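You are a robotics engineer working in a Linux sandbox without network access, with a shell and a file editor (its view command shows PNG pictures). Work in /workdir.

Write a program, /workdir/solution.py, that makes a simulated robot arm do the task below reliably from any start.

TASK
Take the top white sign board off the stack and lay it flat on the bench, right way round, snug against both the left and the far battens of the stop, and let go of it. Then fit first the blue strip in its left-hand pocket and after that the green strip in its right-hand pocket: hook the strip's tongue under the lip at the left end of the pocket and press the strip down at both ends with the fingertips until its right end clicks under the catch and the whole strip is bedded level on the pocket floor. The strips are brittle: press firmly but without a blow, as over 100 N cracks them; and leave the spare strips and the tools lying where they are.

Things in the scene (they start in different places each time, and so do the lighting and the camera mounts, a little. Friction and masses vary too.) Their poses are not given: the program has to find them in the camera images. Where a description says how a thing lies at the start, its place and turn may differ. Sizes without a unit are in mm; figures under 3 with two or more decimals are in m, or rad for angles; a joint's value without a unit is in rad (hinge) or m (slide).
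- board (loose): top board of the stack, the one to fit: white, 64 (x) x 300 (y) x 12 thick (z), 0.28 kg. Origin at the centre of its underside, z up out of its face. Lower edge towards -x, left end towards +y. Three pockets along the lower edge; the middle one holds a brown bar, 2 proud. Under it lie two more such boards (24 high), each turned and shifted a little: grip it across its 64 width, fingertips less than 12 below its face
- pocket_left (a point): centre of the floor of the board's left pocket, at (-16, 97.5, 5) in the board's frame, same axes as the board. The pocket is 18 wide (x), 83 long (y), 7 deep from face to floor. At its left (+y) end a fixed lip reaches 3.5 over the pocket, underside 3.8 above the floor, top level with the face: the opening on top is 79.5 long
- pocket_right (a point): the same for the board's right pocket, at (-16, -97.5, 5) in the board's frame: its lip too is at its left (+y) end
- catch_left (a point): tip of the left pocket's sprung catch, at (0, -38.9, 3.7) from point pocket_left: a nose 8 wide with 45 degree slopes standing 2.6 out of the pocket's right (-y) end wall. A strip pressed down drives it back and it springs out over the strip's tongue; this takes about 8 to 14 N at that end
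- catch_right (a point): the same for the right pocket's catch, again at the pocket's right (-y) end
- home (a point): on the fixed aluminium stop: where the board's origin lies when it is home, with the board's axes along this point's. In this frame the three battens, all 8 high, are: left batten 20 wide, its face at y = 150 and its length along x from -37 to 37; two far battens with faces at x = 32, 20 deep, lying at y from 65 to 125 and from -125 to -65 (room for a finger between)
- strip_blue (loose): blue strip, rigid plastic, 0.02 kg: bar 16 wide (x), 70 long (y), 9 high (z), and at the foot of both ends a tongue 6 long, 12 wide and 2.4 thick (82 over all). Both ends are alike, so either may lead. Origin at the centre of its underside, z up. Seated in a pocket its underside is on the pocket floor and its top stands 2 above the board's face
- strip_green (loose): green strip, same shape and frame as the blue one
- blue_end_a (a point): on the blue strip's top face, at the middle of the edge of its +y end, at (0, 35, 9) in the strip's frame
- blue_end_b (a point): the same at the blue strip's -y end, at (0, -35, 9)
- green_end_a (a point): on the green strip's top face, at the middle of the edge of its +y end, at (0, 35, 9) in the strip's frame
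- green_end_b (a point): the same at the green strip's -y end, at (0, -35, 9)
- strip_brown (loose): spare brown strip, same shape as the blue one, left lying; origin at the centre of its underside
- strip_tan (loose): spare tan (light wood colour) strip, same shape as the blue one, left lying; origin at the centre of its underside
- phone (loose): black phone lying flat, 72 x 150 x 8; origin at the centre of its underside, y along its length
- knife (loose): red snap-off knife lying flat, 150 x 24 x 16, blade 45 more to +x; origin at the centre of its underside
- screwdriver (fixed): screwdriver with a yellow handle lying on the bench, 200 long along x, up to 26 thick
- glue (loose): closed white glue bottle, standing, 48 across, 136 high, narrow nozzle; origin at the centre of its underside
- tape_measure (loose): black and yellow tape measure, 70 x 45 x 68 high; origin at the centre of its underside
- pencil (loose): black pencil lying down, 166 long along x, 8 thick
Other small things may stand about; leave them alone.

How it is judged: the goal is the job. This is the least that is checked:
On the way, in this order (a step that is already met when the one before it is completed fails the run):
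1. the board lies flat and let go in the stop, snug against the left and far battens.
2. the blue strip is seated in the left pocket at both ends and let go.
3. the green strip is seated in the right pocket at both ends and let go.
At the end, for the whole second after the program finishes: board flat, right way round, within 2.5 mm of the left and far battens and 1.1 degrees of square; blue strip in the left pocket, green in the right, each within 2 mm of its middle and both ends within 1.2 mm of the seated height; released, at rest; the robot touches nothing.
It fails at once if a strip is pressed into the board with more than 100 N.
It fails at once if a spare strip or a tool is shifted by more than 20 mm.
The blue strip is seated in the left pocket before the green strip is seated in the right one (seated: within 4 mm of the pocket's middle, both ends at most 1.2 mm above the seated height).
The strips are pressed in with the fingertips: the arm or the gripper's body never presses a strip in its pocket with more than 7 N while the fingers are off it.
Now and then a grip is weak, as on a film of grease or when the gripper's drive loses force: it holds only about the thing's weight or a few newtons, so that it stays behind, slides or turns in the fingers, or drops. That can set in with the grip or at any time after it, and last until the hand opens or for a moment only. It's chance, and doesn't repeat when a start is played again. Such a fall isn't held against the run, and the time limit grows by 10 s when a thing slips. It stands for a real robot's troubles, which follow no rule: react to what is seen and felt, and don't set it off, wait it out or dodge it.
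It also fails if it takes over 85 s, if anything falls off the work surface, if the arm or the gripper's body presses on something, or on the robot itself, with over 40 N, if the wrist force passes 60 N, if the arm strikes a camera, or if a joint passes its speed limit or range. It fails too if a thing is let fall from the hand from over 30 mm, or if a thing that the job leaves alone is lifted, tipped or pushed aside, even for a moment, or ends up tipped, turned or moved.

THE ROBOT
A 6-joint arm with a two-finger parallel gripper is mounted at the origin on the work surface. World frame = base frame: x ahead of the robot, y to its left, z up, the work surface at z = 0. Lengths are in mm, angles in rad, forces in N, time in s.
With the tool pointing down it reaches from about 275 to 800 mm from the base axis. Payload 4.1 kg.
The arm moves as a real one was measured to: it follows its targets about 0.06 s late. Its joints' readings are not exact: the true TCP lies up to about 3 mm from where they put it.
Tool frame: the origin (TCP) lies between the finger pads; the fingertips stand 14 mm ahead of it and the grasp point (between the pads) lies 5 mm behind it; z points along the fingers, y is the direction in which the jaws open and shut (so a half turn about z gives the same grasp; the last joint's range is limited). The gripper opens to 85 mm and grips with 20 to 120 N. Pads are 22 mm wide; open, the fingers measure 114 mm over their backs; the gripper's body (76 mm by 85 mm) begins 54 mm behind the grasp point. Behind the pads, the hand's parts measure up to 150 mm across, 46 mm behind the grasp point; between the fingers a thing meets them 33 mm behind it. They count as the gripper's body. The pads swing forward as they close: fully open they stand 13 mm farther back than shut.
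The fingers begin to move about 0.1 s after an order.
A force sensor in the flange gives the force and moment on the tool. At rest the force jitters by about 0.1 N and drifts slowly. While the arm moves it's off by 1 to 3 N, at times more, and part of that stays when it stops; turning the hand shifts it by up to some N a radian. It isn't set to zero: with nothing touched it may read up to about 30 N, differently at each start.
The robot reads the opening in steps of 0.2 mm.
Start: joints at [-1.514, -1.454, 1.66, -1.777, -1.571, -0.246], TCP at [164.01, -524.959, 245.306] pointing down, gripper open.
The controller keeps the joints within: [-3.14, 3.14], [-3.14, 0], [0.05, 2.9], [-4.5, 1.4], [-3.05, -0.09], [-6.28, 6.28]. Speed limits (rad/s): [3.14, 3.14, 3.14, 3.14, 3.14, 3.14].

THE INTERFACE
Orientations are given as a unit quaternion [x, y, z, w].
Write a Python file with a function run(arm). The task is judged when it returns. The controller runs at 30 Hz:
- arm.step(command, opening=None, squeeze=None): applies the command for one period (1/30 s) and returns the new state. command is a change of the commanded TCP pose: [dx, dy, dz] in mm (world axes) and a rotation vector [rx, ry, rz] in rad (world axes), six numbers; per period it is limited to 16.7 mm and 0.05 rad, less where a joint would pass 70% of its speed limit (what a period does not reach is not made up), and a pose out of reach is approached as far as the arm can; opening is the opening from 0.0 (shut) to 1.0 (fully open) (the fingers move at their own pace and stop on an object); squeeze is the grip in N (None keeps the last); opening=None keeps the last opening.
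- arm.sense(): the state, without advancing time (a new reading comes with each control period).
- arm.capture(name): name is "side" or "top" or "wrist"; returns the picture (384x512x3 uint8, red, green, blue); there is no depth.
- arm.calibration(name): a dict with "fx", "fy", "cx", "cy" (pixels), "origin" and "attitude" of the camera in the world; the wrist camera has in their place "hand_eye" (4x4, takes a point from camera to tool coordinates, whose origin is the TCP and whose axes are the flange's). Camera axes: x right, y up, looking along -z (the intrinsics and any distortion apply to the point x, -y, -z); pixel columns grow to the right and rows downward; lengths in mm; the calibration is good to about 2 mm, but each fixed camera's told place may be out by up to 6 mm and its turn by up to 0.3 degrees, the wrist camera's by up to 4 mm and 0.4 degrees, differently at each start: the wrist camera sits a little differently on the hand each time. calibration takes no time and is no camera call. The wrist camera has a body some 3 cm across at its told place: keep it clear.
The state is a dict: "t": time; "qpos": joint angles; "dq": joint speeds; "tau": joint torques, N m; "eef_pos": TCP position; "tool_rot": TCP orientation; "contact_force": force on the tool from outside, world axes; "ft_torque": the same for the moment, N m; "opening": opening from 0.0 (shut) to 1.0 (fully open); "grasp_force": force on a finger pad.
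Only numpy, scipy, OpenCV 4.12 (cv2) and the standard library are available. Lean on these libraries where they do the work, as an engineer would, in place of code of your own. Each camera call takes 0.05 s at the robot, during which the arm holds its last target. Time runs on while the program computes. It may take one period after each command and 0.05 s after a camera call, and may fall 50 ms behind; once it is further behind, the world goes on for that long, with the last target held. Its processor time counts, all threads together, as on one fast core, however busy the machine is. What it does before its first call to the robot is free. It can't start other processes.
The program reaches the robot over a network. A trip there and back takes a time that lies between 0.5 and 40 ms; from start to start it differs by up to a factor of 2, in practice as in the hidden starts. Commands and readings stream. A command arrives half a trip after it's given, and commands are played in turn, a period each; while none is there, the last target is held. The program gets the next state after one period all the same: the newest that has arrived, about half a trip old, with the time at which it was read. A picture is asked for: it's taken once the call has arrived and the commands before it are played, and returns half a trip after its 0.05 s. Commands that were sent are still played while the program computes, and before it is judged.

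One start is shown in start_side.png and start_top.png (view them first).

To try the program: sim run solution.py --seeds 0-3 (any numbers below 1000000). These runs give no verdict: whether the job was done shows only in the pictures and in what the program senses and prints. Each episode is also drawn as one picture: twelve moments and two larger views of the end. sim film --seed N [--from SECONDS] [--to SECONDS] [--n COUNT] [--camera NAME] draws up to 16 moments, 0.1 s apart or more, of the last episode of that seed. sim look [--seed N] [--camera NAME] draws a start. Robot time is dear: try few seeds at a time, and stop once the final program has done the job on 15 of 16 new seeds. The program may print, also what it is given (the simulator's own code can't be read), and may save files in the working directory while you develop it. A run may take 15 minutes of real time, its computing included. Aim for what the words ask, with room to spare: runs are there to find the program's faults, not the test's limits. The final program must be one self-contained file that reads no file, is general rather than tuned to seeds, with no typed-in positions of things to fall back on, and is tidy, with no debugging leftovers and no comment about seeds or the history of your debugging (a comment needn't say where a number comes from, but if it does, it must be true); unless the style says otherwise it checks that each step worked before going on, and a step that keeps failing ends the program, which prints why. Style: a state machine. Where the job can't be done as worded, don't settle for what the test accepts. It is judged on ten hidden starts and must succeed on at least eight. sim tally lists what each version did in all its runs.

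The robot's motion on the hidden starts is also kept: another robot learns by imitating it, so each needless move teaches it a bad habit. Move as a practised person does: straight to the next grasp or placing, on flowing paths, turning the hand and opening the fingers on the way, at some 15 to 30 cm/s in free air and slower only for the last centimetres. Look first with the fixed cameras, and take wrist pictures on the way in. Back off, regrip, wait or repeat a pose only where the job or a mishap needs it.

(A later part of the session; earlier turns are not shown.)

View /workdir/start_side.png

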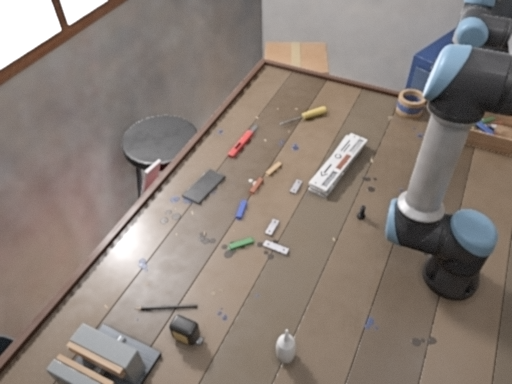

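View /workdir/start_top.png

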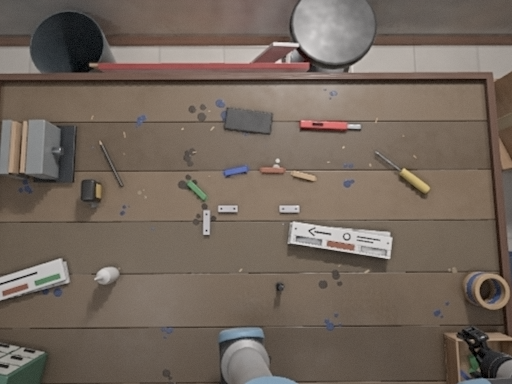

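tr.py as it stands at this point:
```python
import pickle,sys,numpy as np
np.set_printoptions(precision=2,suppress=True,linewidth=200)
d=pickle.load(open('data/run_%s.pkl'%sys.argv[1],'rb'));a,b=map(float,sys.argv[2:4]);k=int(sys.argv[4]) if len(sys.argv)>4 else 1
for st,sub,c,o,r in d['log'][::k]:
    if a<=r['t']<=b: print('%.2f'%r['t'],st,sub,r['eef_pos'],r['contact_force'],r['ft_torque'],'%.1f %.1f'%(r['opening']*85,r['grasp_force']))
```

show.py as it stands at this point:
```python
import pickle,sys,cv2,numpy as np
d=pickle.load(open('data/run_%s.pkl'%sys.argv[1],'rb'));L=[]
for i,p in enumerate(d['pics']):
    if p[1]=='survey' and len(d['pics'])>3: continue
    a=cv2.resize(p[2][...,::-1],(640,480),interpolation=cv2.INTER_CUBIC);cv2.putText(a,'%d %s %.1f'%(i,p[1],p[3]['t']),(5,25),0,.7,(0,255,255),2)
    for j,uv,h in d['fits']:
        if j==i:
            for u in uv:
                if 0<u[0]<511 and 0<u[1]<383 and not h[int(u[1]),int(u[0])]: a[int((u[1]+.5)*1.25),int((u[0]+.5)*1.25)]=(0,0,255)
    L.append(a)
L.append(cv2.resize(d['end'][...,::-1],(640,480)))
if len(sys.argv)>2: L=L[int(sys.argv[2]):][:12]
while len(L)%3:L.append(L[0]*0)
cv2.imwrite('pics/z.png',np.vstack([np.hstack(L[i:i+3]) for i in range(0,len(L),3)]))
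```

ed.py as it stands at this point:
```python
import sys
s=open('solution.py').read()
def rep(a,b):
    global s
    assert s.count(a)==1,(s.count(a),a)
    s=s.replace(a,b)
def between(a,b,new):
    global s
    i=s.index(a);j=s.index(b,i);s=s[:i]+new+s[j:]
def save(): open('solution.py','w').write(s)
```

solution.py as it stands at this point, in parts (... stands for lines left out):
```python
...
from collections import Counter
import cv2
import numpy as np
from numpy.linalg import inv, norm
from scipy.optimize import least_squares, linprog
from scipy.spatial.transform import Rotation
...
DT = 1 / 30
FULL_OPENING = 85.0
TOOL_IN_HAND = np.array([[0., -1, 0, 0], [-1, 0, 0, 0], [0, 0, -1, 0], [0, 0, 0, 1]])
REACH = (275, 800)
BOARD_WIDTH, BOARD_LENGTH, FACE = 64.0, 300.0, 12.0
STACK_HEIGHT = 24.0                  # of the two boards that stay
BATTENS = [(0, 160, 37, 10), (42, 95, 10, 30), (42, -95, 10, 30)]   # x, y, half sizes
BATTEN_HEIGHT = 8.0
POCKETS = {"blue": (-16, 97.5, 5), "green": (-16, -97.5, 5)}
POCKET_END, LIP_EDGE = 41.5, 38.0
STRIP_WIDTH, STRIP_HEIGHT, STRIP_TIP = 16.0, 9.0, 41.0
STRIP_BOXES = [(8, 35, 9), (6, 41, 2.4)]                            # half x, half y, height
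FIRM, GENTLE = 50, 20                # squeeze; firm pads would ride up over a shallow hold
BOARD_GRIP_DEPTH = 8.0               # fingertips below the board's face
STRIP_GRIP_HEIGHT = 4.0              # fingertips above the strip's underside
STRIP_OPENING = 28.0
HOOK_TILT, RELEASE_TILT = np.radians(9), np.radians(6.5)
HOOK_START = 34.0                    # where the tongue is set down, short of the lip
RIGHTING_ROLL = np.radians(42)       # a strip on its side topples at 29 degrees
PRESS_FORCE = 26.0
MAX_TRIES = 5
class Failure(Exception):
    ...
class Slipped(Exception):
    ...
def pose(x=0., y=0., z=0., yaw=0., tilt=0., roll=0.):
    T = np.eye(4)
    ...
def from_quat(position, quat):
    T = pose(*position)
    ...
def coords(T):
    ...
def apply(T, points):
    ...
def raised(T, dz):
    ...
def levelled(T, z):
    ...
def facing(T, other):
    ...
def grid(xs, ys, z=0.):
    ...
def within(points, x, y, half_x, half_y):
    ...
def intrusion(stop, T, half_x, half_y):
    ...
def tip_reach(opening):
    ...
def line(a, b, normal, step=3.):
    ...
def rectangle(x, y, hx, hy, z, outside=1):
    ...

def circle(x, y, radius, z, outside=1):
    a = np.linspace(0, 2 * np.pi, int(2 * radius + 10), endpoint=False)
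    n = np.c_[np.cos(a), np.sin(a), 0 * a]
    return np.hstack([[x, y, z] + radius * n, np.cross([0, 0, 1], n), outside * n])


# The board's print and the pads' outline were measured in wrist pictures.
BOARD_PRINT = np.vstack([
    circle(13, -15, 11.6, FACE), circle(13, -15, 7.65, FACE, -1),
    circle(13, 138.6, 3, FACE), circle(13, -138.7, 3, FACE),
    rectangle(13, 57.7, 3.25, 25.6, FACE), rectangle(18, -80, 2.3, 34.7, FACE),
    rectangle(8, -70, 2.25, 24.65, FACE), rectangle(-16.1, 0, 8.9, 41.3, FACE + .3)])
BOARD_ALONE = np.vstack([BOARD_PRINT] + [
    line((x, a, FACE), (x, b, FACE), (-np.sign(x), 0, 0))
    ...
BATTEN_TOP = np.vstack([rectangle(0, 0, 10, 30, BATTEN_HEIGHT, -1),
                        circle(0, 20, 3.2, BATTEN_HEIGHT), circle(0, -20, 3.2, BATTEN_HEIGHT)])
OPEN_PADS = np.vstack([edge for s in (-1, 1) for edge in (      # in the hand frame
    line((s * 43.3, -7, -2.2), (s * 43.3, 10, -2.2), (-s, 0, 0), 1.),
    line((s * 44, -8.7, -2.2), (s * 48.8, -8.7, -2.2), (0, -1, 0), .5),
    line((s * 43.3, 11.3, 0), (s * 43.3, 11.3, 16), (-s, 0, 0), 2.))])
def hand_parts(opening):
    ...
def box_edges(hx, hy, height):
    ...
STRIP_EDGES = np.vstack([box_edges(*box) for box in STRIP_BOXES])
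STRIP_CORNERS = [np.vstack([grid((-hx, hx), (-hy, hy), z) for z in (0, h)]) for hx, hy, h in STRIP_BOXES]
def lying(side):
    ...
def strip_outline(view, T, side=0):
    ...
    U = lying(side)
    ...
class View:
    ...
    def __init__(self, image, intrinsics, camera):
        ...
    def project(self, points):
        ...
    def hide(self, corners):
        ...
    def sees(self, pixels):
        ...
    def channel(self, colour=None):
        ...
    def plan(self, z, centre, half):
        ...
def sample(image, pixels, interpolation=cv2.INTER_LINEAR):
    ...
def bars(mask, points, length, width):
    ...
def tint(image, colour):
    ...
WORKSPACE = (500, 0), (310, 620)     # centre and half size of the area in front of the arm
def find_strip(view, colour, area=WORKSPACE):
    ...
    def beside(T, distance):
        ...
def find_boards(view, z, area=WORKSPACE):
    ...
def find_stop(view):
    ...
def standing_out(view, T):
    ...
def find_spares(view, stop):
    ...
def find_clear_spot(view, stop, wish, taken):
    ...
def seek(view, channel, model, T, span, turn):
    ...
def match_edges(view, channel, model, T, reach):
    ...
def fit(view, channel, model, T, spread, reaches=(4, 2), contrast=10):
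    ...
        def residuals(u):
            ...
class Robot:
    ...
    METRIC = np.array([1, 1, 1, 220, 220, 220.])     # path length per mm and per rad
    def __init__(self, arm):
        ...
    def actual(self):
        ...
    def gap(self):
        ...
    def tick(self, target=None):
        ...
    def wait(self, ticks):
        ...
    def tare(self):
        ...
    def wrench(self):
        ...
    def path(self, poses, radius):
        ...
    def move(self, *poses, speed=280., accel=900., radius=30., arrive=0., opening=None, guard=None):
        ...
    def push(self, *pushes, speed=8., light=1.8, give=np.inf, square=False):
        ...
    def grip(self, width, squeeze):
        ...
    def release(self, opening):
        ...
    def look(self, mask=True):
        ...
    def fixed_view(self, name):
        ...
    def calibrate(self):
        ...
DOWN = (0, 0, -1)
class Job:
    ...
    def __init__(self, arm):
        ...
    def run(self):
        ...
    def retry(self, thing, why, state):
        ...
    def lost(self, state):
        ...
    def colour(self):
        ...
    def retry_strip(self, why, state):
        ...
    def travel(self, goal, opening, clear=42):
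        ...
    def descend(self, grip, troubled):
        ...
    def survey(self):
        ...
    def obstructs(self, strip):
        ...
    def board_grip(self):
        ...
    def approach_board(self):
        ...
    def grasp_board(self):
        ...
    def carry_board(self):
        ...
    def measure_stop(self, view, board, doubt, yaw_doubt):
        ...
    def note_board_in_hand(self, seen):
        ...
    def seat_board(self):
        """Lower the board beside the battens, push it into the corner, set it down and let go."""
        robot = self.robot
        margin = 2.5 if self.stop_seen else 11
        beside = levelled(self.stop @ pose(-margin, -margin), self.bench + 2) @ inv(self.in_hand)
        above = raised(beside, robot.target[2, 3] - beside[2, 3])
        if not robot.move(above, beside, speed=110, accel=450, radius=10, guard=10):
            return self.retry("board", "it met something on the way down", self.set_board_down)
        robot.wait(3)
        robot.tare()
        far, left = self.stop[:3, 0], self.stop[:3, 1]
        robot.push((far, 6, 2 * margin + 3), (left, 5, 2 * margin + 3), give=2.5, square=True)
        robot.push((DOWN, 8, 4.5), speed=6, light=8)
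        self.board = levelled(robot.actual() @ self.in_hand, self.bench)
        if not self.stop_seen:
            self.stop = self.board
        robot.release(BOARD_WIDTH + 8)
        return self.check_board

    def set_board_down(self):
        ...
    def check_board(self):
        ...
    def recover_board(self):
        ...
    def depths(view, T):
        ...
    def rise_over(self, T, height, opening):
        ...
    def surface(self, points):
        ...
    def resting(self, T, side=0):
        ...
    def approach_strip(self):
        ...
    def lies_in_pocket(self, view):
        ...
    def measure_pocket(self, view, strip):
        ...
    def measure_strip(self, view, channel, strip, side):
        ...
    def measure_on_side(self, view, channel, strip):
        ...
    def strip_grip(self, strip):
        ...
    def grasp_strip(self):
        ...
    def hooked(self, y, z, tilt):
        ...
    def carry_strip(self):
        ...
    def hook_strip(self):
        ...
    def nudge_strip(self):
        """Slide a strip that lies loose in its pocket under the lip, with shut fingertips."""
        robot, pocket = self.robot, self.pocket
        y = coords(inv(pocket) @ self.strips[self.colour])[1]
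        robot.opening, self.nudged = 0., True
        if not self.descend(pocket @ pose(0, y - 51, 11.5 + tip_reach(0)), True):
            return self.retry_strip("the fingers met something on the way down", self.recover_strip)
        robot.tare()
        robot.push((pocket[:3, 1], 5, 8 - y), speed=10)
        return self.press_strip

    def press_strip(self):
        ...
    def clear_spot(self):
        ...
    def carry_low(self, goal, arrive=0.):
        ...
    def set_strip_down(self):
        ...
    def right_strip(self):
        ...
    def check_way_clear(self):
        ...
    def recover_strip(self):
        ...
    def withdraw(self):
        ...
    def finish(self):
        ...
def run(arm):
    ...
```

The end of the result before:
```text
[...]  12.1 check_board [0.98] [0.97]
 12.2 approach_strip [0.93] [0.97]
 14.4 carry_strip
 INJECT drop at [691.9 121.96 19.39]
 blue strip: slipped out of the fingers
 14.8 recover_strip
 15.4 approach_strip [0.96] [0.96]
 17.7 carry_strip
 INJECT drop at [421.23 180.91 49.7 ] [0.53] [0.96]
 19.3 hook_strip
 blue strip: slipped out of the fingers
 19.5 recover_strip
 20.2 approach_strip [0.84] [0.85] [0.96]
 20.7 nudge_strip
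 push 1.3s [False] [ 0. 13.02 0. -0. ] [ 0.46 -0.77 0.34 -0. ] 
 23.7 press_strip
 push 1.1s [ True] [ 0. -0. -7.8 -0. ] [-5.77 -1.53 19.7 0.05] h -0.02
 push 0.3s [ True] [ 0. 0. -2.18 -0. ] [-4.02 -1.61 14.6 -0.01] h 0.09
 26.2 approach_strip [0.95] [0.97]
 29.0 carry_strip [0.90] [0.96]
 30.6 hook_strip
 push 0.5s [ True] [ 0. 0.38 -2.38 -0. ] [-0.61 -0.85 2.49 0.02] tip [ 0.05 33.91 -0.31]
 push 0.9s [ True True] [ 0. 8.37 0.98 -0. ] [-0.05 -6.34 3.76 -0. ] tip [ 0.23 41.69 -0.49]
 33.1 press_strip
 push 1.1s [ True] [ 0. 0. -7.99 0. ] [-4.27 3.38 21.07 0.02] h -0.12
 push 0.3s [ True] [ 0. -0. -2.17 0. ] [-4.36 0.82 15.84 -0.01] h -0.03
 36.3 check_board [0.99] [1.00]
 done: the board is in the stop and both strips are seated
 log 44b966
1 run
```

```bash
cd /workdir; python3 tr.py 44b966 5.4 6.1;echo; python3 tr.py 44b966 22 23.8 3; python3 tr.py b01232 12.8 14.1 3;  python3 show.py 44b966 6
```

View /workdir/pics/z.png

```text
5.42 seat_board  [440.72  75.87  43.91] [-2.02 -3.17 -6.12] [-0.16  0.03  0.01] 62.0 55.2
5.45 seat_board  [440.74  78.47  43.88] [-2.3  -3.23 -6.26] [-0.16  0.04  0.01] 62.0 55.2
5.48 seat_board  [440.83  81.57  43.76] [-3.15 -3.04 -5.76] [-0.09  0.06  0.02] 62.0 55.2
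5.52 seat_board  [440.94  84.81  43.  ] [-3.02 -1.78 -4.06] [0.08 0.06 0.01] 62.0 55.2
5.55 seat_board  [441.14  87.7   41.34] [-1.92 -0.84 -4.02] [0.24 0.01 0.01] 62.0 55.2
5.58 seat_board  [441.1   89.64  38.5 ] [-2.69 -0.87 -2.23] [0.13 0.06 0.02] 64.4 0.0
5.62 seat_board  [441.17  90.49  35.15] [-2.5  -1.89 -2.33] [ 0.07 -0.    0.02] 68.9 0.0
5.65 seat_board  [441.15  90.74  31.5 ] [-2.56 -2.42 -2.82] [-0.01  0.02 -0.01] 71.6 0.0
5.68 seat_board  [441.1   90.75  27.88] [-2.22 -3.02 -3.57] [-0.03  0.02  0.01] 72.0 0.0
5.72 seat_board  [440.99  90.72  24.5 ] [-1.82 -3.25 -3.61] [-0.03  0.03 -0.  ] 72.0 0.0
5.75 seat_board  [440.94  90.68  21.62] [-2.33 -2.35 -3.47] [-0.04  0.01  0.01] 69.6 0.0
5.78 seat_board  [440.91  90.64  19.25] [-2.34 -2.83 -3.37] [-0.02  0.    0.01] 65.1 0.0
5.82 seat_board  [441.3   90.58  17.81] [-17.54  -2.16  58.41] [0.03 4.49 0.04] 61.8 40.2
5.85 seat_board  [442.37  90.51  17.84] [-19.19  -0.23  64.19] [0.35 5.15 0.04] 61.5 37.9
5.88 recover_board  [442.5   90.49  18.44] [-10.81  -1.4   29.76] [0.13 2.66 0.03] 61.1 46.4
5.92 recover_board  [442.4   90.5   18.86] [-5.17 -1.9  17.8 ] [0.05 1.11 0.03] 60.4 49.1
5.95 recover_board  [442.36  90.5   18.95] [-4.94 -1.69 18.82] [0.07 1.08 0.04] 60.2 48.8
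5.98 recover_board  [442.14  90.51  18.75] [-2.47 -2.38 -3.13] [-0.1   0.03  0.01] 62.6 0.1
6.02 recover_board  [441.63  90.53  18.29] [-2.28 -1.71 -3.03] [-0.04  0.06  0.01] 67.3 0.0
6.05 recover_board  [441.41  90.55  18.04] [-2.49 -1.81 -3.08] [-0.04  0.04  0.02] 70.9 0.0
6.08 recover_board  [441.3   90.56  17.96] [-2.42 -2.33 -3.32] [-0.03  0.01  0.01] 71.6 0.0

22.03 nudge_strip  [425.89 133.59  33.89] [-2.23 -2.53 -2.75] [-0.03  0.03  0.01] 0.0 0.0
22.13 nudge_strip  [425.87 133.6   32.68] [-2.21 -1.89 -2.92] [-0.04  0.02  0.02] 0.0 0.0
22.23 nudge_strip  [425.88 133.6   31.49] [-2.87 -2.05 -3.03] [-0.03  0.01  0.02] 0.0 0.0
22.33 nudge_strip  [425.86 133.6   30.31] [-2.92 -2.36 -3.51] [-0.04  0.02  0.01] 0.0 0.0
22.43 nudge_strip push [425.81 134.06  30.  ] [-2.28 -2.38 -3.09] [-0.04  0.03  0.02] 0.0 0.0
22.53 nudge_strip push [425.76 135.04  30.04] [-2.29 -2.42 -2.87] [-0.03  0.03  0.  ] 0.0 0.0
22.63 nudge_strip push [425.68 136.05  30.04] [-2.48 -2.47 -2.61] [-0.04  0.02 -0.01] 0.0 0.0
22.73 nudge_strip push [425.6  137.05  30.05] [-2.82 -3.03 -2.87] [-0.03  0.01  0.  ] 0.0 0.0
22.83 nudge_strip push [425.51 138.05  30.04] [-2.64 -3.07 -2.95] [-0.03  0.02 -0.  ] 0.0 0.0
22.93 nudge_strip push [425.41 139.04  30.02] [-3.19 -2.42 -3.33] [-0.04  0.01  0.02] 0.0 0.0
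23.03 nudge_strip push [425.36 140.05  30.05] [-3.12 -2.57 -3.07] [-0.03  0.02  0.02] 0.0 0.0
23.13 nudge_strip push [425.27 141.04  30.05] [-2.85 -3.18 -2.91] [-0.04  0.01  0.01] 0.0 0.0
23.23 nudge_strip push [425.17 142.03  30.03] [-3.   -2.42 -3.22] [-0.04  0.01  0.01] 0.0 0.0
23.33 nudge_strip push [425.11 143.01  30.04] [-2.38 -2.3  -3.14] [-0.05  0.02  0.01] 0.0 0.0
23.43 nudge_strip push [425.02 144.02  30.04] [-2.44 -1.8  -3.32] [-0.05  0.02  0.01] 0.0 0.0
23.53 nudge_strip push [424.94 145.02  30.03] [-1.87 -2.77 -3.07] [-0.03  0.03 -0.  ] 0.0 0.0
23.63 nudge_strip push [424.86 146.01  30.03] [-2.71 -2.96 -3.26] [-0.04  0.02 -0.  ] 0.0 0.0
23.73 press_strip  [424.73 146.47  30.54] [-2.59 -3.76 -4.3 ] [-0.29 -0.01  0.02] 0.0 0.4
12.85 hook_strip push [517.51 197.73  29.82] [ 2.03 -4.17  0.38] [-0.11 -0.09 -0.14] 13.8 49.2
12.95 hook_strip push [517.58 198.7   29.85] [ 2.25 -4.21 -0.1 ] [-0.11 -0.11 -0.15] 13.8 49.2
13.05 hook_strip push [517.62 199.71  29.85] [ 2.2  -4.05 -0.22] [-0.1  -0.09 -0.15] 13.8 49.2
13.15 hook_strip push [517.66 200.74  29.83] [ 1.75 -4.48 -0.32] [-0.16 -0.06 -0.18] 13.8 49.2
13.25 hook_strip push [517.73 201.7   29.55] [ 2.23 -4.8   0.56] [-0.19 -0.1  -0.18] 13.8 49.3
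13.35 hook_strip push [517.75 202.72  29.54] [ 2.53 -4.63  0.5 ] [-0.2  -0.1  -0.17] 13.8 49.3
13.45 hook_strip push [517.8  203.7   29.55] [ 2.25 -4.75  0.3 ] [-0.2  -0.07 -0.17] 13.8 49.3
13.55 hook_strip push [517.85 204.72  29.56] [ 2.19 -3.95 -1.54] [-0.04 -0.1  -0.16] 16.3 0.1
13.65 hook_strip push [517.74 205.75  29.19] [ 2.36 -4.01 -1.76] [-0.02 -0.11 -0.17] 22.1 0.0
13.75 hook_strip  [517.79 206.4   29.1 ] [ 2.41 -3.96 -1.09] [-0.03 -0.1  -0.17] 14.9 13.4
13.85 hook_strip  [517.88 206.28  28.86] [ 1.2  -3.92  3.72] [-0.22  0.22 -0.21] 12.5 48.9
13.95 hook_strip  [517.96 206.06  28.77] [ 1.86 -3.32  1.16] [ 0.1   0.   -0.17] 12.5 48.8
14.05 hook_strip  [518.02 206.19  28.92] [ 2.26 -4.86  0.21] [-0.28 -0.06 -0.17] 14.9 6.0
```

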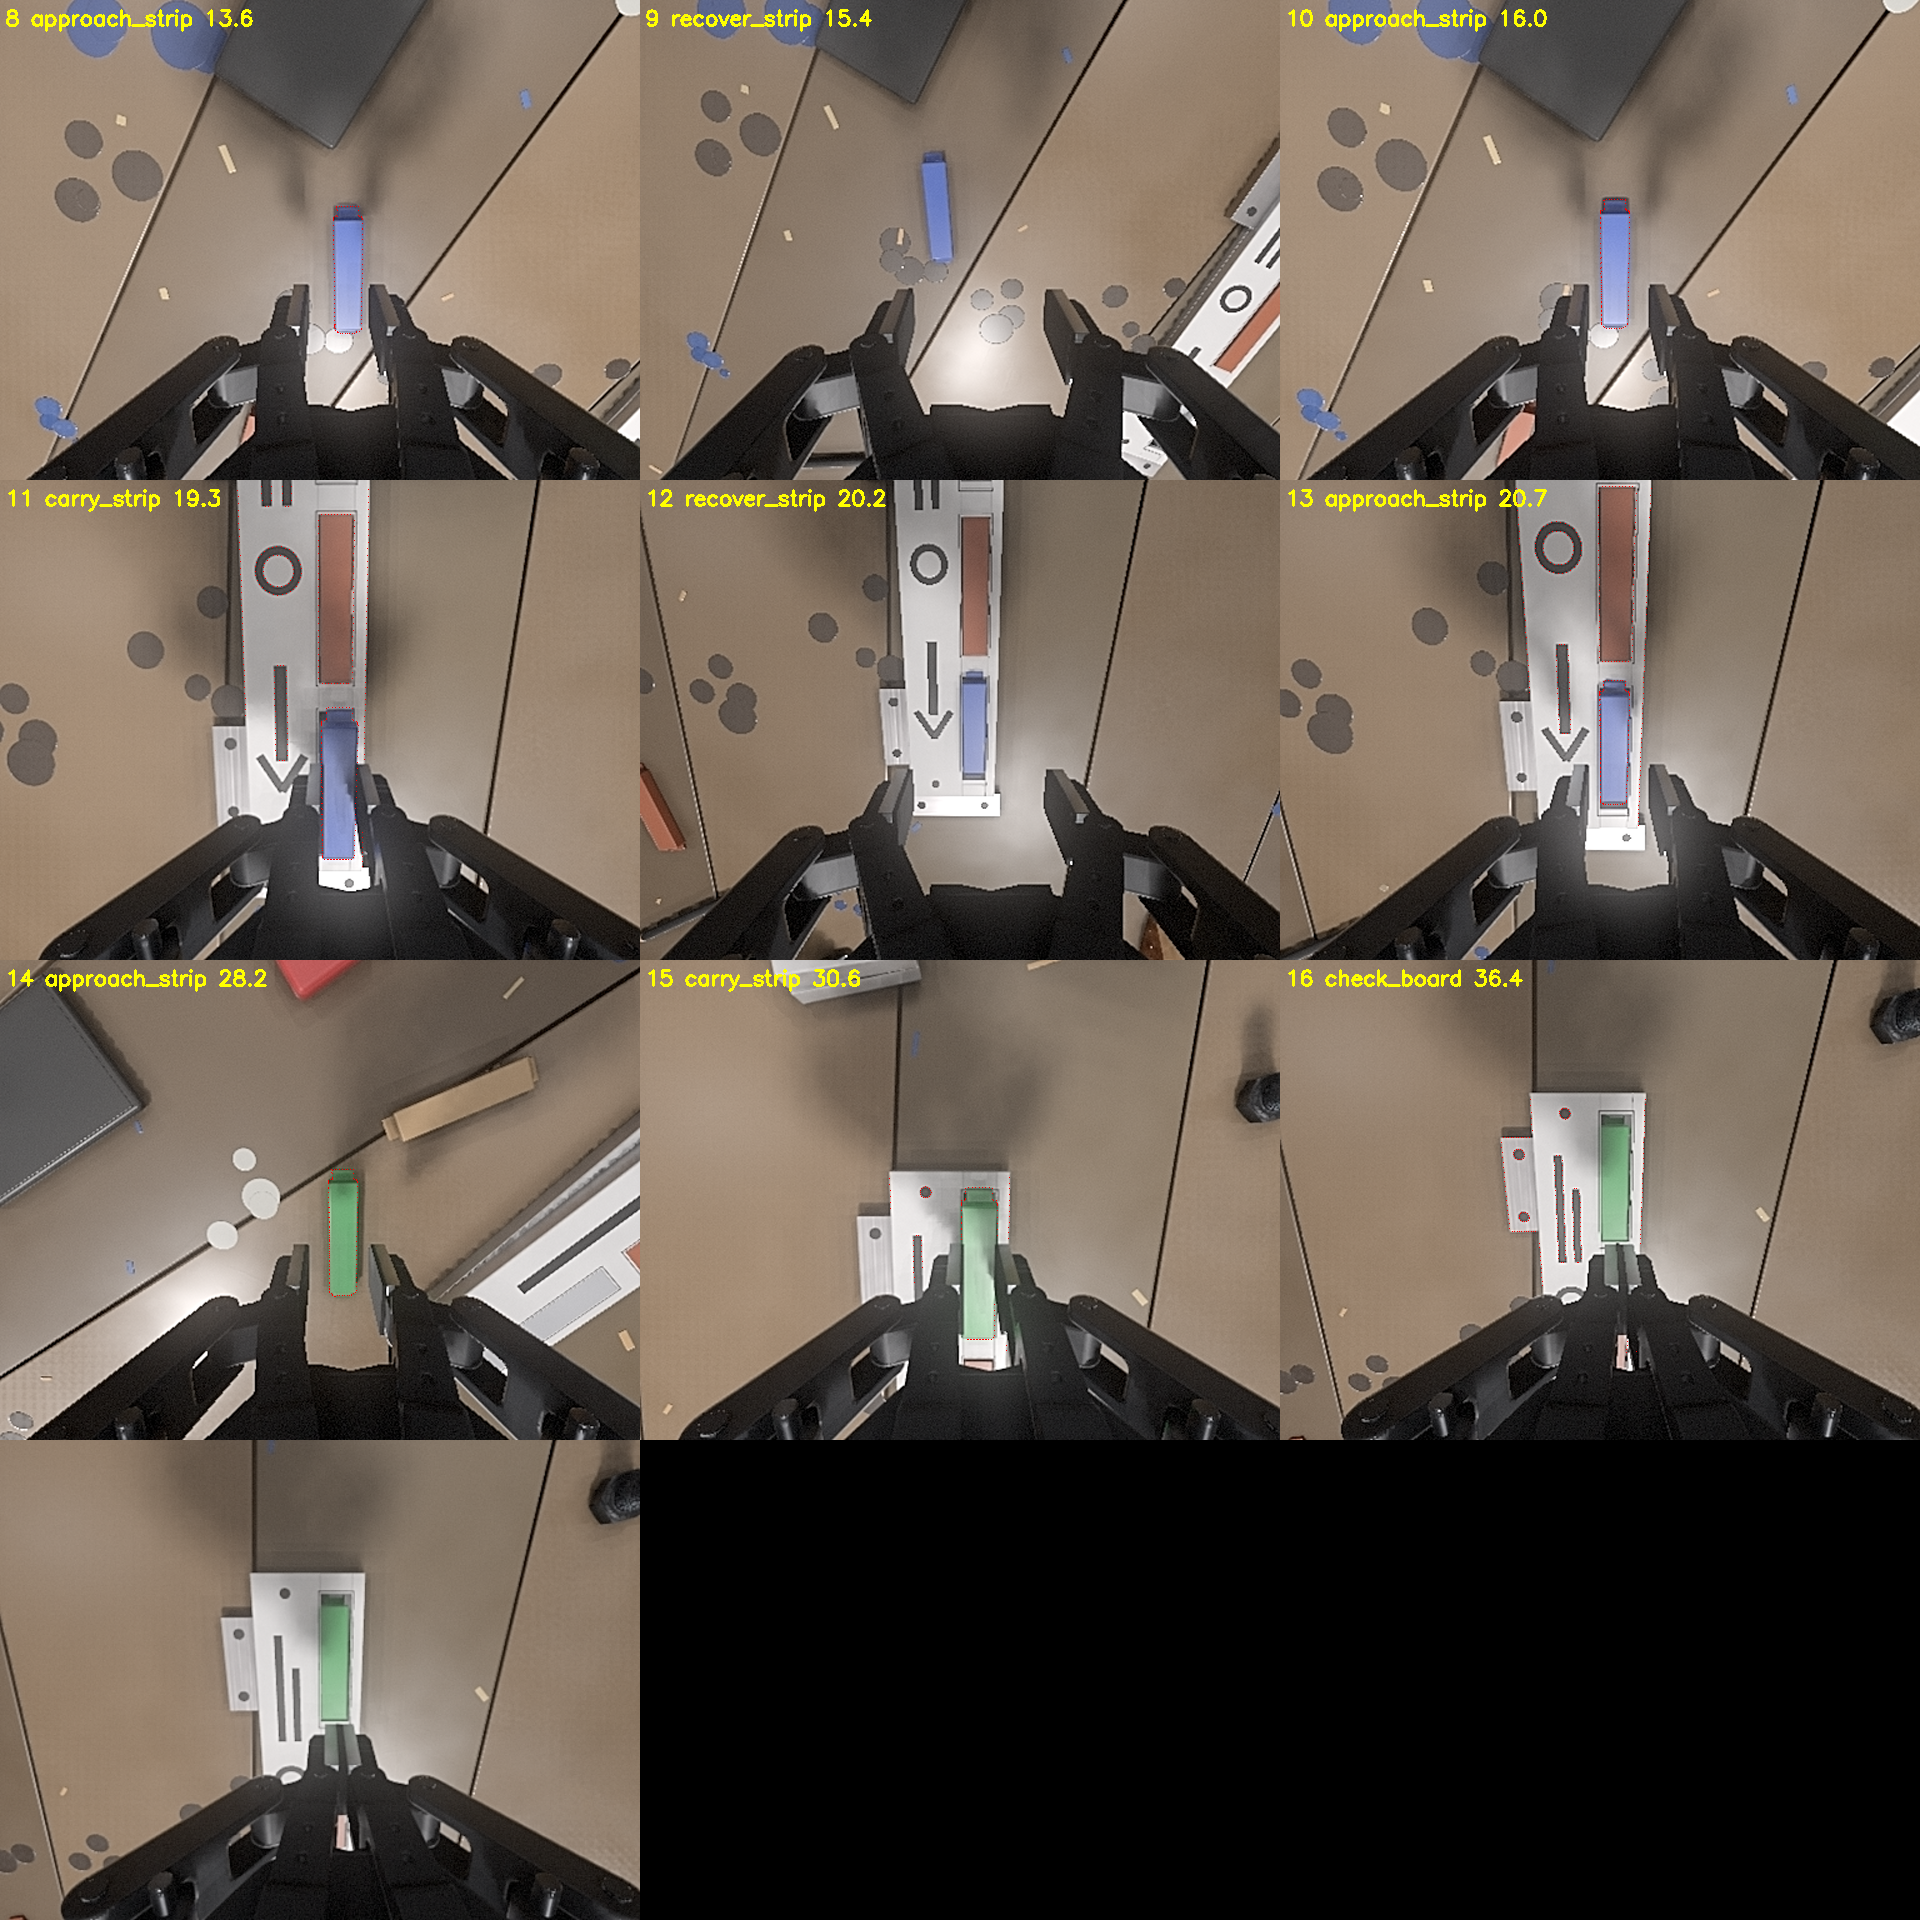

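```bash
cd /workdir; cat > p7.py <<'E'
from ed import *
rep("5, 8 - y), speed=10)","5, 11 - y), speed=10)")
rep("speed=110, accel=450","speed=90, accel=450")
rep("# The board's print and the pads' outline were measured in wrist pictures.","# The print, the screws and the pads' outline were measured in wrist pictures, the pads' height by touch.")
save()
E
python3 p7.py; sed -n '/^class Robot/,$p' solution.py; awk 'length>112' solution.py | wc -l
```

```text
class Robot:
    """Smooth paths, moves by feel, the gripper and the wrist camera, all in the hand frame."""

    METRIC = np.array([1, 1, 1, 220, 220, 220.])     # path length per mm and per rad

    def __init__(self, arm):
        self.arm, self.state = arm, arm.sense()
        self.target = self.actual()
        self.opening, self.squeeze, self.held_gap = FULL_OPENING, FIRM, None
        self.intrinsics = arm.calibration("wrist")
        self.camera = TOOL_IN_HAND @ np.array(self.intrinsics["hand_eye"])
        self.wrenches, self.zero = [], np.zeros(6)

    def actual(self):
        return from_quat(self.state["eef_pos"], self.state["tool_rot"]) @ TOOL_IN_HAND

    def gap(self):
        return self.state["opening"] * FULL_OPENING

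    def tick(self, target=None):
        target = self.target if target is None else target
        turn = Rotation.from_matrix(target[:3, :3] @ self.target[:3, :3].T).as_rotvec()
        command = np.r_[target[:3, 3] - self.target[:3, 3], turn]
        self.state = self.arm.step(command, self.opening / FULL_OPENING, self.squeeze)
        self.target = target
        self.wrenches = self.wrenches[-2:] + [np.r_[self.state["contact_force"], self.state["ft_torque"]]]
        if self.held_gap and self.gap() < self.held_gap - 2.5:
            self.opening, self.held_gap = min(self.held_gap + 10, FULL_OPENING), None
            self.tick(raised(self.target, 3))        # lest the fingertips jam on the fallen thing
            raise Slipped

    def wait(self, ticks):
        for _ in range(ticks):
            self.tick()

    def tare(self):
        self.zero = np.mean(self.wrenches, 0)

    def wrench(self):
        return self.wrenches[-1] - self.zero

    def path(self, poses, radius):
        """Points along the way through the poses, with the corners rounded."""
        corners = np.array([coords(T) for T in (self.target, *poses)])
        corners[:, 3] = np.unwrap(corners[:, 3])
        corners *= self.METRIC
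        t = np.linspace(0, 1, 12)[:, None]
        points = [corners[:1]]
        for a, b, c in zip(corners, corners[1:], corners[2:]):
            start, end = (b + (p - b) * min(.5, radius / max(norm(p - b), 1e-6)) for p in (a, c))
            points.append((1 - t) ** 2 * start + 2 * t * (1 - t) * b + t ** 2 * end)
        return np.vstack(points + [corners[-1:]])

    def move(self, *poses, speed=280., accel=900., radius=30., arrive=0., opening=None, guard=None):
        """Flow through the poses, ending at speed `arrive`.  opening is (mm, after so much of the
        way); guard is an upward force that stops the move.  Returns whether it got there."""
        points = self.path(poses, radius)
        lengths = np.r_[0, np.cumsum(norm(np.diff(points, axis=0), axis=1))]
        if guard:
            self.tare()
        done = v = 0.
        while done < lengths[-1]:
            braking = np.sqrt(arrive ** 2 + 2 * accel * (lengths[-1] - done)) - accel * DT / 2
            v = min(speed, v + accel * DT, max(braking, arrive, 8))
            done = min(done + v * DT, lengths[-1])
            if opening and done >= min(opening[1], lengths[-1]):
                self.opening = opening[0]
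            self.tick(pose(*[np.interp(done, lengths, c) for c in points.T] / self.METRIC))
            if guard and self.wrench()[2] > guard:
                self.tick(self.actual())
                return False
        return True

    def push(self, *pushes, speed=8., light=1.8, give=np.inf, square=False):
        """Feel along each (direction, force, most travel) at once, slowing when the load is more
        than `light`, until every one has met its force, used up its travel or moved `give` mm under
        load.  With square, the hand yields to a moment about the vertical.
        Returns which of them met their force."""
        directions, forces, limits = (np.array(column, float) for column in zip(*pushes))
        travel, loaded, met = np.zeros(len(pushes)), np.zeros(len(pushes)), np.zeros(len(pushes), bool)
        for _ in range(round(4 / DT)):
            wrench = self.wrench()
            load = -directions @ wrench[:3]
            met = load > np.where(met, .4, .75) * forces
            moment = np.sign(wrench[5]) * max(abs(wrench[5]) - .1, 0) if square else 0
            if np.all(met | (travel >= limits) | (loaded > give)) and abs(moment) < .25:
                break
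            v = np.clip(.25 * (forces - load), np.where(load < .6 * forces, 2, -speed), speed)
            step = np.minimum(np.where(load < light, speed, v) * DT, limits - travel)
            travel += step
            loaded += step * (load > light / 2)
            turn = np.clip(.05 * moment, -.02, .02) * DT
            self.tick(pose(*step @ directions) @ self.target @ pose(yaw=turn))
        return met

    def grip(self, width, squeeze):
        """Close the fingers; returns whether they have stopped on a thing of this width."""
        self.opening, self.squeeze = 0., squeeze
        self.wait(5)
        for _ in range(30):
            before = self.gap()
            self.tick()
            if abs(self.gap() - before) < .3:
                break
        self.held_gap = self.gap() if -5 < self.gap() - width < 2 else None     # the pads give a little
        return self.held_gap is not None

    def release(self, opening):
        self.held_gap, self.opening = None, opening
        for _ in range(20):
            self.tick()
            if self.gap() > opening - 2:
                break

    def look(self, mask=True):
        image = self.arm.capture("wrist")
        self.state = self.arm.sense()
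        hand = self.actual()
        view = View(image, self.intrinsics, hand @ self.camera)
        for part in hand_parts(self.gap()) if mask else ():
            view.hide(apply(hand, part))
        return view

    def fixed_view(self, name):
        calibration = self.arm.calibration(name)
        return View(self.arm.capture(name), calibration,
                    from_quat(calibration["origin"], calibration["attitude"]))

    def calibrate(self):
        """Correct the wrist camera's place by where it sees the fully open pads."""
        view, hand = self.look(mask=False), self.actual()
        seen, share = fit(view, 100 * np.log(view.channel() + 30), OPEN_PADS, hand,
                          (4, 4, 4, 0, 0, 0), (14, 6, 3, 2))
        if share > .7:
            self.camera = inv(seen) @ hand @ self.camera
        return share > .7


# ---------------------------------------------------------------- the job

DOWN = (0, 0, -1)


class Job:
    """The state machine.  Each state is a method that returns the next state:

        survey -> approach_board -> grasp_board -> carry_board -> seat_board -> check_board
        -> for each strip: approach_strip -> grasp_strip -> carry_strip -> hook_strip -> press_strip
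        -> withdraw -> check_board -> finish

    A strip that lies in the board's place first goes through approach_strip, grasp_strip and
    set_strip_down.  A step that fails leads to set_*_down or recover_*, and from there to
    a new grip, to right_strip or to nudge_strip.
    """

    def __init__(self, arm):
        self.robot = Robot(arm)
        self.tries = Counter()
        self.todo = list(POCKETS)        # strips still to be fitted, in order
        self.in_the_way = []             # strips to be moved before the board can go in
        self.stop = self.stack = self.board = self.pocket = None
        self.overview = None             # the fixed camera's view of the start
        self.strips = {}                 # footprint of each strip
        self.side = 0                    # how the strip in work lies, see lying()
        self.in_hand = None              # pose of the held thing in the hand frame
        self.bench = 0.                  # height of the bench as the arm's readings have it
        self.board_moved = self.stop_seen = self.nudged = False

    def run(self):
        state = self.survey
        while state:
            try:
                state = state()
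            except Slipped:
                state = self.lost(state)

    def retry(self, thing, why, state):
        self.tries[thing] += 1
        print(f"{thing}: {why}")
        if self.tries[thing] >= MAX_TRIES:
            raise Failure(f"gave up on the {thing} after {MAX_TRIES} tries: {why}")
        return state

    def lost(self, state):
        dropped = self.robot.actual() @ self.in_hand
        if state in (self.carry_board, self.seat_board):
            self.board = dropped
            return self.retry("board", "slipped out of the fingers", self.recover_board)
        self.strips[self.colour] = dropped
        return self.retry_strip("slipped out of the fingers", self.recover_strip)

    @property
    def colour(self):
        return (self.in_the_way or self.todo)[0]

    def retry_strip(self, why, state):
        return self.retry(f"{self.colour} strip", why, state)

    def travel(self, goal, opening, clear=42):
        """Go to the goal with an empty hand, first rising clear, setting the fingers on the way."""
        robot = self.robot
        rise = max(self.bench + clear - robot.target[2, 3], 0)
        robot.move(raised(robot.target, rise), goal, opening=(opening, .7 * rise))

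    def descend(self, grip, troubled):
        """Come down to a grip; after a mishap, when things may lie badly, feel the last of the way."""
        if not troubled:
            return self.robot.move(raised(grip, 18), grip, speed=200, accel=650, guard=12)
        return (self.robot.move(raised(grip, 12), speed=200, accel=650, arrive=12)
                and self.robot.move(grip, speed=12, guard=7))

    def survey(self):
        """Find everything roughly with the fixed cameras, and see that the board's place is free."""
        if not self.robot.calibrate():
            return self.retry("survey", "cannot make out the pads in the wrist picture", self.survey)
        found, views = {}, []
        for camera in ("top", "side"):
            view = self.robot.fixed_view(camera)
            views.append(view)
            found = {"board": next(iter(find_boards(view, STACK_HEIGHT)), None), "stop": find_stop(view),
                     **{colour: find_strip(view, colour) for colour in POCKETS}, **found}
            missing = [name for name, T in found.items() if T is None]
            found = {name: T for name, T in found.items() if T is not None}
            if not missing:
                break
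        else:
            return self.retry("survey", f"cannot see: {', '.join(missing)}", self.survey)
        self.stack = self.board = found.pop("board")
        self.stop = found.pop("stop")
        self.strips, self.overview = found, views[0]
        if intrusion(self.stop, self.stack, BOARD_WIDTH / 2, BOARD_LENGTH / 2) > 10:
            raise Failure("the stack reaches into the board's place, so the board cannot lie flat there")
        if any(intrusion(self.stop, T, 6, STRIP_TIP) > 4 for T in find_spares(self.overview, self.stop)):
            raise Failure("a spare strip, which must be left lying, is in the board's place")
        self.in_the_way = [colour for colour, strip in self.strips.items() if self.obstructs(strip)]
        return self.approach_strip if self.in_the_way else self.approach_board

    def obstructs(self, strip):
        """Whether the strip is in the way of the board or the fingers on it, or the board would be
        in the way of the fingers on the strip."""
        outline = apply(inv(self.stop) @ strip, grid((-8, 8), range(-35, 36, 5)))
        return (intrusion(self.stop, strip, 8, STRIP_TIP) > -7 or intrusion(self.stop, strip, 26, 18) > -3
                or within(outline, 0, 0, 49, 17).any())

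    # ------------------------------------------------------------ the board

    def board_grip(self):
        return self.board @ pose(z=FACE - BOARD_GRIP_DEPTH + tip_reach(BOARD_WIDTH))

    def approach_board(self):
        """Come in over the board and measure it with the wrist camera."""
        robot = self.robot
        self.travel(levelled(self.board, self.board[2, 3] + 65), FULL_OPENING, clear=60)
        view = robot.look()
        grey = view.channel()
        board = seek(view, grey, BOARD_PRINT, self.board, 18, .05)
        if self.board_moved:
            board, share = fit(view, grey, BOARD_ALONE, board, (3, 3, 8, .03, .1, .05), (6, 4, 3, 2))
        else:
            board, share = fit(view, grey, BOARD_PRINT, board, (3, 3, 3, .03, .01, 0), (4, 3, 2))
        if share < .55:
            return self.retry("board", "not where it was expected", self.recover_board)
        if not self.board_moved:
            # The stack is level, so any slope seen along it is the camera's.
            hand, pitch = robot.actual(), pose(tilt=-coords(board)[4])
            robot.camera = pitch @ robot.camera
            board = hand @ pitch @ inv(hand) @ board
            self.stack, self.bench = board, board[2, 3] - STACK_HEIGHT
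        self.board = board
        return self.grasp_board

    def grasp_board(self):
        robot, grip = self.robot, self.board_grip()
        if not self.descend(grip, self.board_moved):
            return self.retry("board", "the fingers met something on the way down", self.recover_board)
        if not robot.grip(BOARD_WIDTH, FIRM):
            return self.retry("board", "the fingers did not close on it", self.recover_board)
        self.in_hand, self.board_moved = inv(grip) @ self.board, True
        return self.carry_board

    def carry_board(self):
        """Carry the board to just short of the stop; measure both in one picture."""
        robot = self.robot
        height = self.bench + STACK_HEIGHT + 8
        lift = levelled(self.board, max(height, self.board[2, 3]) + 5) @ inv(self.in_hand)
        short = levelled(self.stop @ pose(-14, -25), height) @ inv(self.in_hand)
        robot.move(lift, short, speed=240, accel=700, radius=6)
        robot.wait(1)
        view, hand = robot.look(), robot.actual()
        grey = view.channel()
        board = seek(view, grey, BOARD_PRINT, hand @ self.in_hand, 6, 0)
        board, share = fit(view, grey, BOARD_ALONE, board, (1.5, 4, 3, .015, .05, 0), (6, 4, 2))
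        if share < .55:
            return self.retry("board", "it has shifted in the fingers", self.set_board_down)
        self.note_board_in_hand(inv(hand) @ board)
        view.camera = hand @ robot.camera
        self.stop_seen = self.measure_stop(view, hand @ self.in_hand, 18, .015)
        return self.seat_board

    def measure_stop(self, view, board, doubt, yaw_doubt):
        """Refine the stop's pose on its right far batten, seen past the board."""
        view.hide(apply(board, grid((-33, 33), (-150, 150), FACE)))
        grey, place = view.channel(), pose(*BATTENS[2][:2])
        batten = seek(view, grey, BATTEN_TOP, levelled(self.stop, self.bench) @ place, doubt, 0)
        batten, share = fit(view, grey, BATTEN_TOP, batten, (3, 3, 0, yaw_doubt, 0, 0), (4, 3, 2))
        if share > .55:
< truncated lines 307-378 >
...era, lower and higher."""
        ray = apply(T, [0, 0, FACE]) - view.camera[:3, 3]
        return [pose(*ray * dz / ray[2]) @ T for dz in (-12, 0, 12)]

    def rise_over(self, T, height, opening):
        """Let go of whatever is between the fingers, and go up and over T."""
        robot = self.robot
        if robot.opening == 0 and robot.gap() > 2:
            robot.release(min(robot.gap() + 10, FULL_OPENING))
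        self.travel(levelled(facing(T, self.stop), self.bench + height), opening, clear=70)

    # ------------------------------------------------------------ the strips

    def surface(self, points):
        """Height above the bench of the known things under these points."""
        height = np.zeros(len(points))
        on_stop, on_board, on_stack = (apply(inv(T), points) for T in (self.stop, self.board, self.stack))
        for batten in BATTENS:
            height[within(on_stop, *batten)] = BATTEN_HEIGHT
        height[within(on_stack, 0, 0, BOARD_WIDTH / 2, BOARD_LENGTH / 2)] = STACK_HEIGHT
        if not self.board_moved:
            return height
        height[within(on_board, 0, 0, BOARD_WIDTH / 2, BOARD_LENGTH / 2)] = FACE
        height[within(on_board, -16, 0, 9, POCKET_END)] = FACE + 2
        for colour, (x, y, z) in POCKETS.items():
            # Until it is pressed, a strip rests on the catch: count that as part of the rim.
            height[within(on_board, x, y + 1.5, 9, STRIP_TIP)] = z + (0 if colour in self.todo else STRIP_HEIGHT)
        return height

    def resting(self, T, side=0):
        """The pose in which a strip at T's place comes to rest: its middle as low as it can be."""
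        flat = levelled(T, 0)
        points = grid((-2, 2) if side else (-5, 5), np.linspace(-STRIP_TIP, STRIP_TIP, 42))
        plane = linprog([1, 0], -np.c_[np.ones(len(points)), points[:, 1]],
                        -self.surface(apply(flat, points)), bounds=(None, None)).x
        return flat @ pose(z=self.bench + plane[0], tilt=np.arctan(plane[1]))

    def approach_strip(self):
        """Come in over the strip and measure it with the wrist camera."""
        robot = self.robot
        # Of the strip's two ends, lead with the one that needs less turn or keeps the camera outboard.
        strip = self.resting(facing(self.strips[self.colour], self.stop @ pose(yaw=.2)))
        self.travel(levelled(strip, strip[2, 3] + 58), STRIP_OPENING)
        view = robot.look()
        channel = view.channel(self.colour)
        share, self.side, seen = self.measure_strip(view, channel, strip, 0)
        if share < .8:
            share, self.side, seen = max((share, 0, seen), self.measure_on_side(view, channel, strip),
                                         key=lambda result: result[0])
        if share < .45:
            return self.retry_strip("not where it was expected", self.recover_strip)
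        self.strips[self.colour] = seen
        return self.nudge_strip if self.lies_in_pocket(view) else self.grasp_strip

    def lies_in_pocket(self, view):
        """Whether the strip has fallen into its pocket, so that a push along it will hook it."""
        strip = self.strips[self.colour]
        if self.in_the_way or self.side or self.nudged:
            return False
        if norm(strip[:2, 3] - apply(self.board, POCKETS[self.colour])[:2]) > 20 or not self.measure_pocket(view, strip):
            return False
        x, y, _, yaw, _, _ = coords(inv(self.pocket) @ strip)
        return abs(x) < 2 and -14 < y < 2.5 and abs(yaw) < .05

    def measure_pocket(self, view, strip):
        """Find the pocket from the board's print, seen past the strip."""
        for corners in STRIP_CORNERS:
            view.hide(apply(strip, corners * [1.3, 1.05, 1]))
        board, share = fit(view, view.channel(), BOARD_ALONE, self.board, (2, 2, 0, .001, 0, 0), (6, 3, 2))
        self.pocket = board @ pose(*POCKETS[self.colour])
        return share > .4

    def measure_strip(self, view, channel, strip, side):
        strip = seek(view, channel, strip_outline(view, strip, side), strip, 18, .075)
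        for reaches in ((5, 3), (3, 2)):
            strip = self.resting(strip, side)
            strip, share = fit(view, channel, strip_outline(view, strip, side), strip,
                               (3, 3, 0, .05, 0, 0), reaches, contrast=5)
        return share, side, strip

    def measure_on_side(self, view, channel, strip):
        """Measure a strip as lying on its side; where its tongues show tells which side."""
        share, _, strip = max((self.measure_strip(view, channel, strip, side) for side in (-1, 1)),
                              key=lambda result: result[0])
        tongues = np.vstack([grid([0], (-39.5, -38, 38, 39.5), 1.2) + [x, 0, 0] for x in (0, 3)])
        side = max((-1, 1), key=lambda side: sample(
            channel, view.project(apply(strip @ lying(side), tongues * [-side, 1, 1]))[None]).mean())
        return share, side, strip

    def strip_grip(self, strip):
        """The first grip that leaves room for the fingers: (hand pose, width, opening, fit to hook)."""
        if self.side:
            grips = [(pose(y=y, z=10), STRIP_HEIGHT, 21, False) for y in (0, -20, 20)]
        else:
            grips = [(pose(y=y, z=STRIP_GRIP_HEIGHT), STRIP_WIDTH, opening, y < 0)
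                     for y in (-5, -20, 20) for opening in (STRIP_OPENING, STRIP_WIDTH + 5)]
            grips += [(pose(x, 0, STRIP_GRIP_HEIGHT, np.pi / 2), 70, 79, False) for x in (0, 7, -7)]
        for most in (2, 3.5, np.inf):
            for place, width, opening, hooks in grips:
                tips = facing(strip @ place, self.stop @ pose(yaw=.2)) if width == 70 else strip @ place
                across = np.linspace(width / 2 + 2, opening / 2 + 9, 6)
                under = apply(tips, grid(np.r_[-across, across], (-12, 0, 12)))
                lift = max(np.max(self.bench + self.surface(under) + 1 - under[:, 2]), 0)
                if lift < most:
                    hooks = hooks and lift < .5 and not self.in_the_way
                    return tips @ pose(z=min(lift, 3) + tip_reach(width)), width, opening, hooks

    def grasp_strip(self):
        robot, strip = self.robot, self.strips[self.colour]
        grip, width, robot.opening, hooks = self.strip_grip(strip)
        if not self.descend(grip, self.tries[f"{self.colour} strip"] > 0):
            return self.retry_strip("the fingers met something on the way down", self.recover_strip)
        if not robot.grip(width, FIRM if hooks else GENTLE):
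            return self.retry_strip("the fingers did not close on it", self.recover_strip)
        self.in_hand = inv(grip) @ strip
        if self.side:
            return self.right_strip
        if self.in_the_way:
            return self.set_strip_down
        self.pocket = self.board @ pose(*POCKETS[self.colour])
        x, y, z = apply(inv(self.pocket) @ strip, [0, STRIP_TIP, 0])
        if abs(x) < 5 and HOOK_START < y < POCKET_END + 3 and z < 3:        # draw it from under the lip
            robot.move(self.hooked(y, z, HOOK_TILT), self.hooked(HOOK_START - 1, z + .5, HOOK_TILT), speed=25, radius=2)
        return self.carry_strip if hooks else self.set_strip_down

    def hooked(self, y, z, tilt):
        """The hand's pose that puts the tip of the leading tongue at (y, z) in the pocket."""
        return self.pocket @ pose(0, y, z, tilt=-tilt) @ pose(y=-STRIP_TIP) @ inv(self.in_hand)

    def carry_strip(self):
        """Carry the strip over its pocket, tilting it on the way; measure both in one picture."""
        robot = self.robot
        rise = max(self.bench + STACK_HEIGHT + 8 - self.strips[self.colour][2, 3], 12)
        robot.move(raised(robot.target, rise), self.hooked(HOOK_START, 20, HOOK_TILT), radius=14)
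        robot.wait(2)
        view, hand = robot.look(), robot.actual()
        strip = hand @ self.in_hand
        strip, share = fit(view, view.channel(self.colour), strip_outline(view, strip), strip,
                           (1, 3, 0, 0, 0, 0), (5, 3, 2), contrast=5)
        slid = coords(inv(hand @ self.in_hand) @ strip)[1]
        if share < .5 or abs(slid) > 2:
            return self.retry_strip("it has shifted in the fingers", self.set_strip_down)
        self.in_hand = self.in_hand @ pose(y=slid)
        if not self.measure_pocket(view, strip):
            return self.retry_strip("cannot make out the board under it", self.set_strip_down)
        self.nudged = False
        return self.hook_strip

    def hook_strip(self):
        """Set the tongue on the pocket's floor, slide it under the lip, lower the other end."""
        robot, pocket = self.robot, self.pocket
        if not robot.move(self.hooked(HOOK_START, 11, HOOK_TILT), self.hooked(HOOK_START, 2, HOOK_TILT),
                          speed=45, accel=400, guard=6):
            return self.retry_strip("it did not go into the pocket", self.set_strip_down)
        robot.wait(2)
        robot.tare()
        robot.push((DOWN, 3, 4), speed=6)
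        robot.push((pocket[:3, 1], 8, POCKET_END - HOOK_START + 2), (DOWN, 2.5, .6), speed=10)
        _, y, z = apply(inv(pocket) @ robot.target @ self.in_hand, [0, STRIP_TIP, 0])
        if y < (LIP_EDGE + POCKET_END) / 2:
            return self.retry_strip("its tongue did not pass under the lip", self.set_strip_down)
        robot.move(self.hooked(y, z, RELEASE_TILT), speed=30, accel=300, guard=6)
        robot.release(STRIP_WIDTH + 9)
        self.strips[self.colour] = pocket
        return self.press_strip

    def nudge_strip(self):
        """Slide a strip that lies loose in its pocket under the lip, with shut fingertips."""
        robot, pocket = self.robot, self.pocket
        y = coords(inv(pocket) @ self.strips[self.colour])[1]
        robot.opening, self.nudged = 0., True
        if not self.descend(pocket @ pose(0, y - 51, 11.5 + tip_reach(0)), True):
            return self.retry_strip("the fingers met something on the way down", self.recover_strip)
        robot.tare()
        robot.push((pocket[:3, 1], 5, 11 - y), speed=10)
        return self.press_strip

    def press_strip(self):
        """With shut fingertips, press the right end under the catch and then bed the left end."""
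        robot, pocket = self.robot, self.pocket
        right, left = (pocket @ pose(0, y, STRIP_HEIGHT + tip_reach(0)) for y in (-25, 25))
        robot.move(raised(robot.target, 15), raised(right, 12), speed=100, opening=(0, 9))
        robot.move(raised(right, 7), speed=40, arrive=9, guard=8)
        firm, = robot.push((DOWN, PRESS_FORCE, 10), speed=9)
        right_height = robot.actual()[2, 3] - right[2, 3]
        if not firm or right_height > 2:
            return self.retry_strip("its right end did not click in", self.recover_strip)
        robot.move(raised(right, right_height + 6), raised(left, right_height + 6),
                   raised(left, right_height + 1.8), speed=160, radius=8)
        robot.wait(1)
        robot.tare()
        robot.push((DOWN, PRESS_FORCE * .6, 3.3))
        if abs(robot.actual()[2, 3] - left[2, 3] - right_height) > .8:
            return self.retry_strip("it does not lie level", self.recover_strip)
        self.todo.pop(0)
        return self.approach_strip if self.todo else self.withdraw

    def clear_spot(self):
        """Bare bench between the strip and its pocket."""
        wish = (self.strips[self.colour][:3, 3] + apply(self.stop, POCKETS[self.colour])) / 2
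        others = [T for colour, T in self.strips.items() if colour != self.colour]
        return raised(find_clear_spot(self.overview, self.stop, wish, others), self.bench)

    def carry_low(self, goal, arrive=0.):
        """Lift what is held just clear of everything, and bring the hand down to the goal."""
        robot, height = self.robot, self.bench + 52
        robot.move(raised(robot.target, max(height - robot.target[2, 3], 0)),
                   raised(goal, height - goal[2, 3]), goal, radius=14, arrive=arrive)

    def set_strip_down(self):
        """Lay the strip on clear bench: out of the board's way, or to grip it afresh."""
        robot = self.robot
        spot = facing(self.clear_spot(), robot.target @ self.in_hand)
        self.carry_low(raised(spot @ inv(self.in_hand), 4), arrive=10)
        robot.tare()
        robot.push((DOWN, 4, 6), speed=10, light=4)
        robot.release(min(robot.gap() + 14, FULL_OPENING))
        self.strips[self.colour] = spot
        return self.check_way_clear if self.in_the_way else self.approach_strip

    def right_strip(self):
        """Lean a strip that lies on its side past its balance, so that it topples onto its underside."""
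        robot, side = self.robot, self.side
        spot = self.clear_spot()
        # The hand leans across the arm's reach, towards the middle of the bench.
        spot = spot @ pose(yaw=side * np.copysign(np.pi / 2, spot[1, 3]))
        edge = pose(-side * STRIP_HEIGHT / 2)
        self.carry_low(spot @ edge @ pose(z=2.5, roll=-side * RIGHTING_ROLL) @ inv(edge) @ inv(self.in_hand))
        robot.release(STRIP_HEIGHT + 6)
        robot.move(robot.target @ pose(z=35), speed=80)
        self.strips[self.colour] = spot @ pose(-side * STRIP_WIDTH / 2) @ edge
        return self.retry_strip("it lay on its side", self.recover_strip)

    def check_way_clear(self):
        """See that the strip that was moved aside now lies between the opened fingers."""
        view, strip = self.robot.look(), self.strips[self.colour]
        strip, share = fit(view, view.channel(self.colour), strip_outline(view, strip), strip,
                           (3, 3, 0, .03, 0, 0), (8, 4, 2), contrast=5)
        if share < .3:
            return self.retry_strip("not seen where it was set down", self.recover_strip)
        self.strips[self.in_the_way.pop(0)] = strip
        return self.approach_strip if self.in_the_way else self.approach_board

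    def recover_strip(self):
        """Rise and look for the strip near where it was last known to be."""
        robot, last = self.robot, self.strips[self.colour]
        self.rise_over(last, 110, 60)
        for camera in ("wrist", "top", "side"):
            view = robot.look() if camera == "wrist" else robot.fixed_view(camera)
            strip = find_strip(view, self.colour, (last[:2, 3], (180, 180)))
            if strip is not None:
                self.strips[self.colour] = strip
                return self.approach_strip
        return self.retry_strip("cannot see it", self.recover_strip)

    # ------------------------------------------------------------ the end

    def withdraw(self):
        self.robot.move(raised(self.robot.target, 50))
        return self.check_board

    def finish(self):
        if self.robot.target[2, 3] < self.bench + 50:
            self.robot.move(raised(self.robot.target, 50))
        print("done: the board is in the stop and both strips are seated")


def run(arm):
    try:
        Job(arm).run()
    except Failure as failure:
        print(f"stopped: {failure}")
4
```

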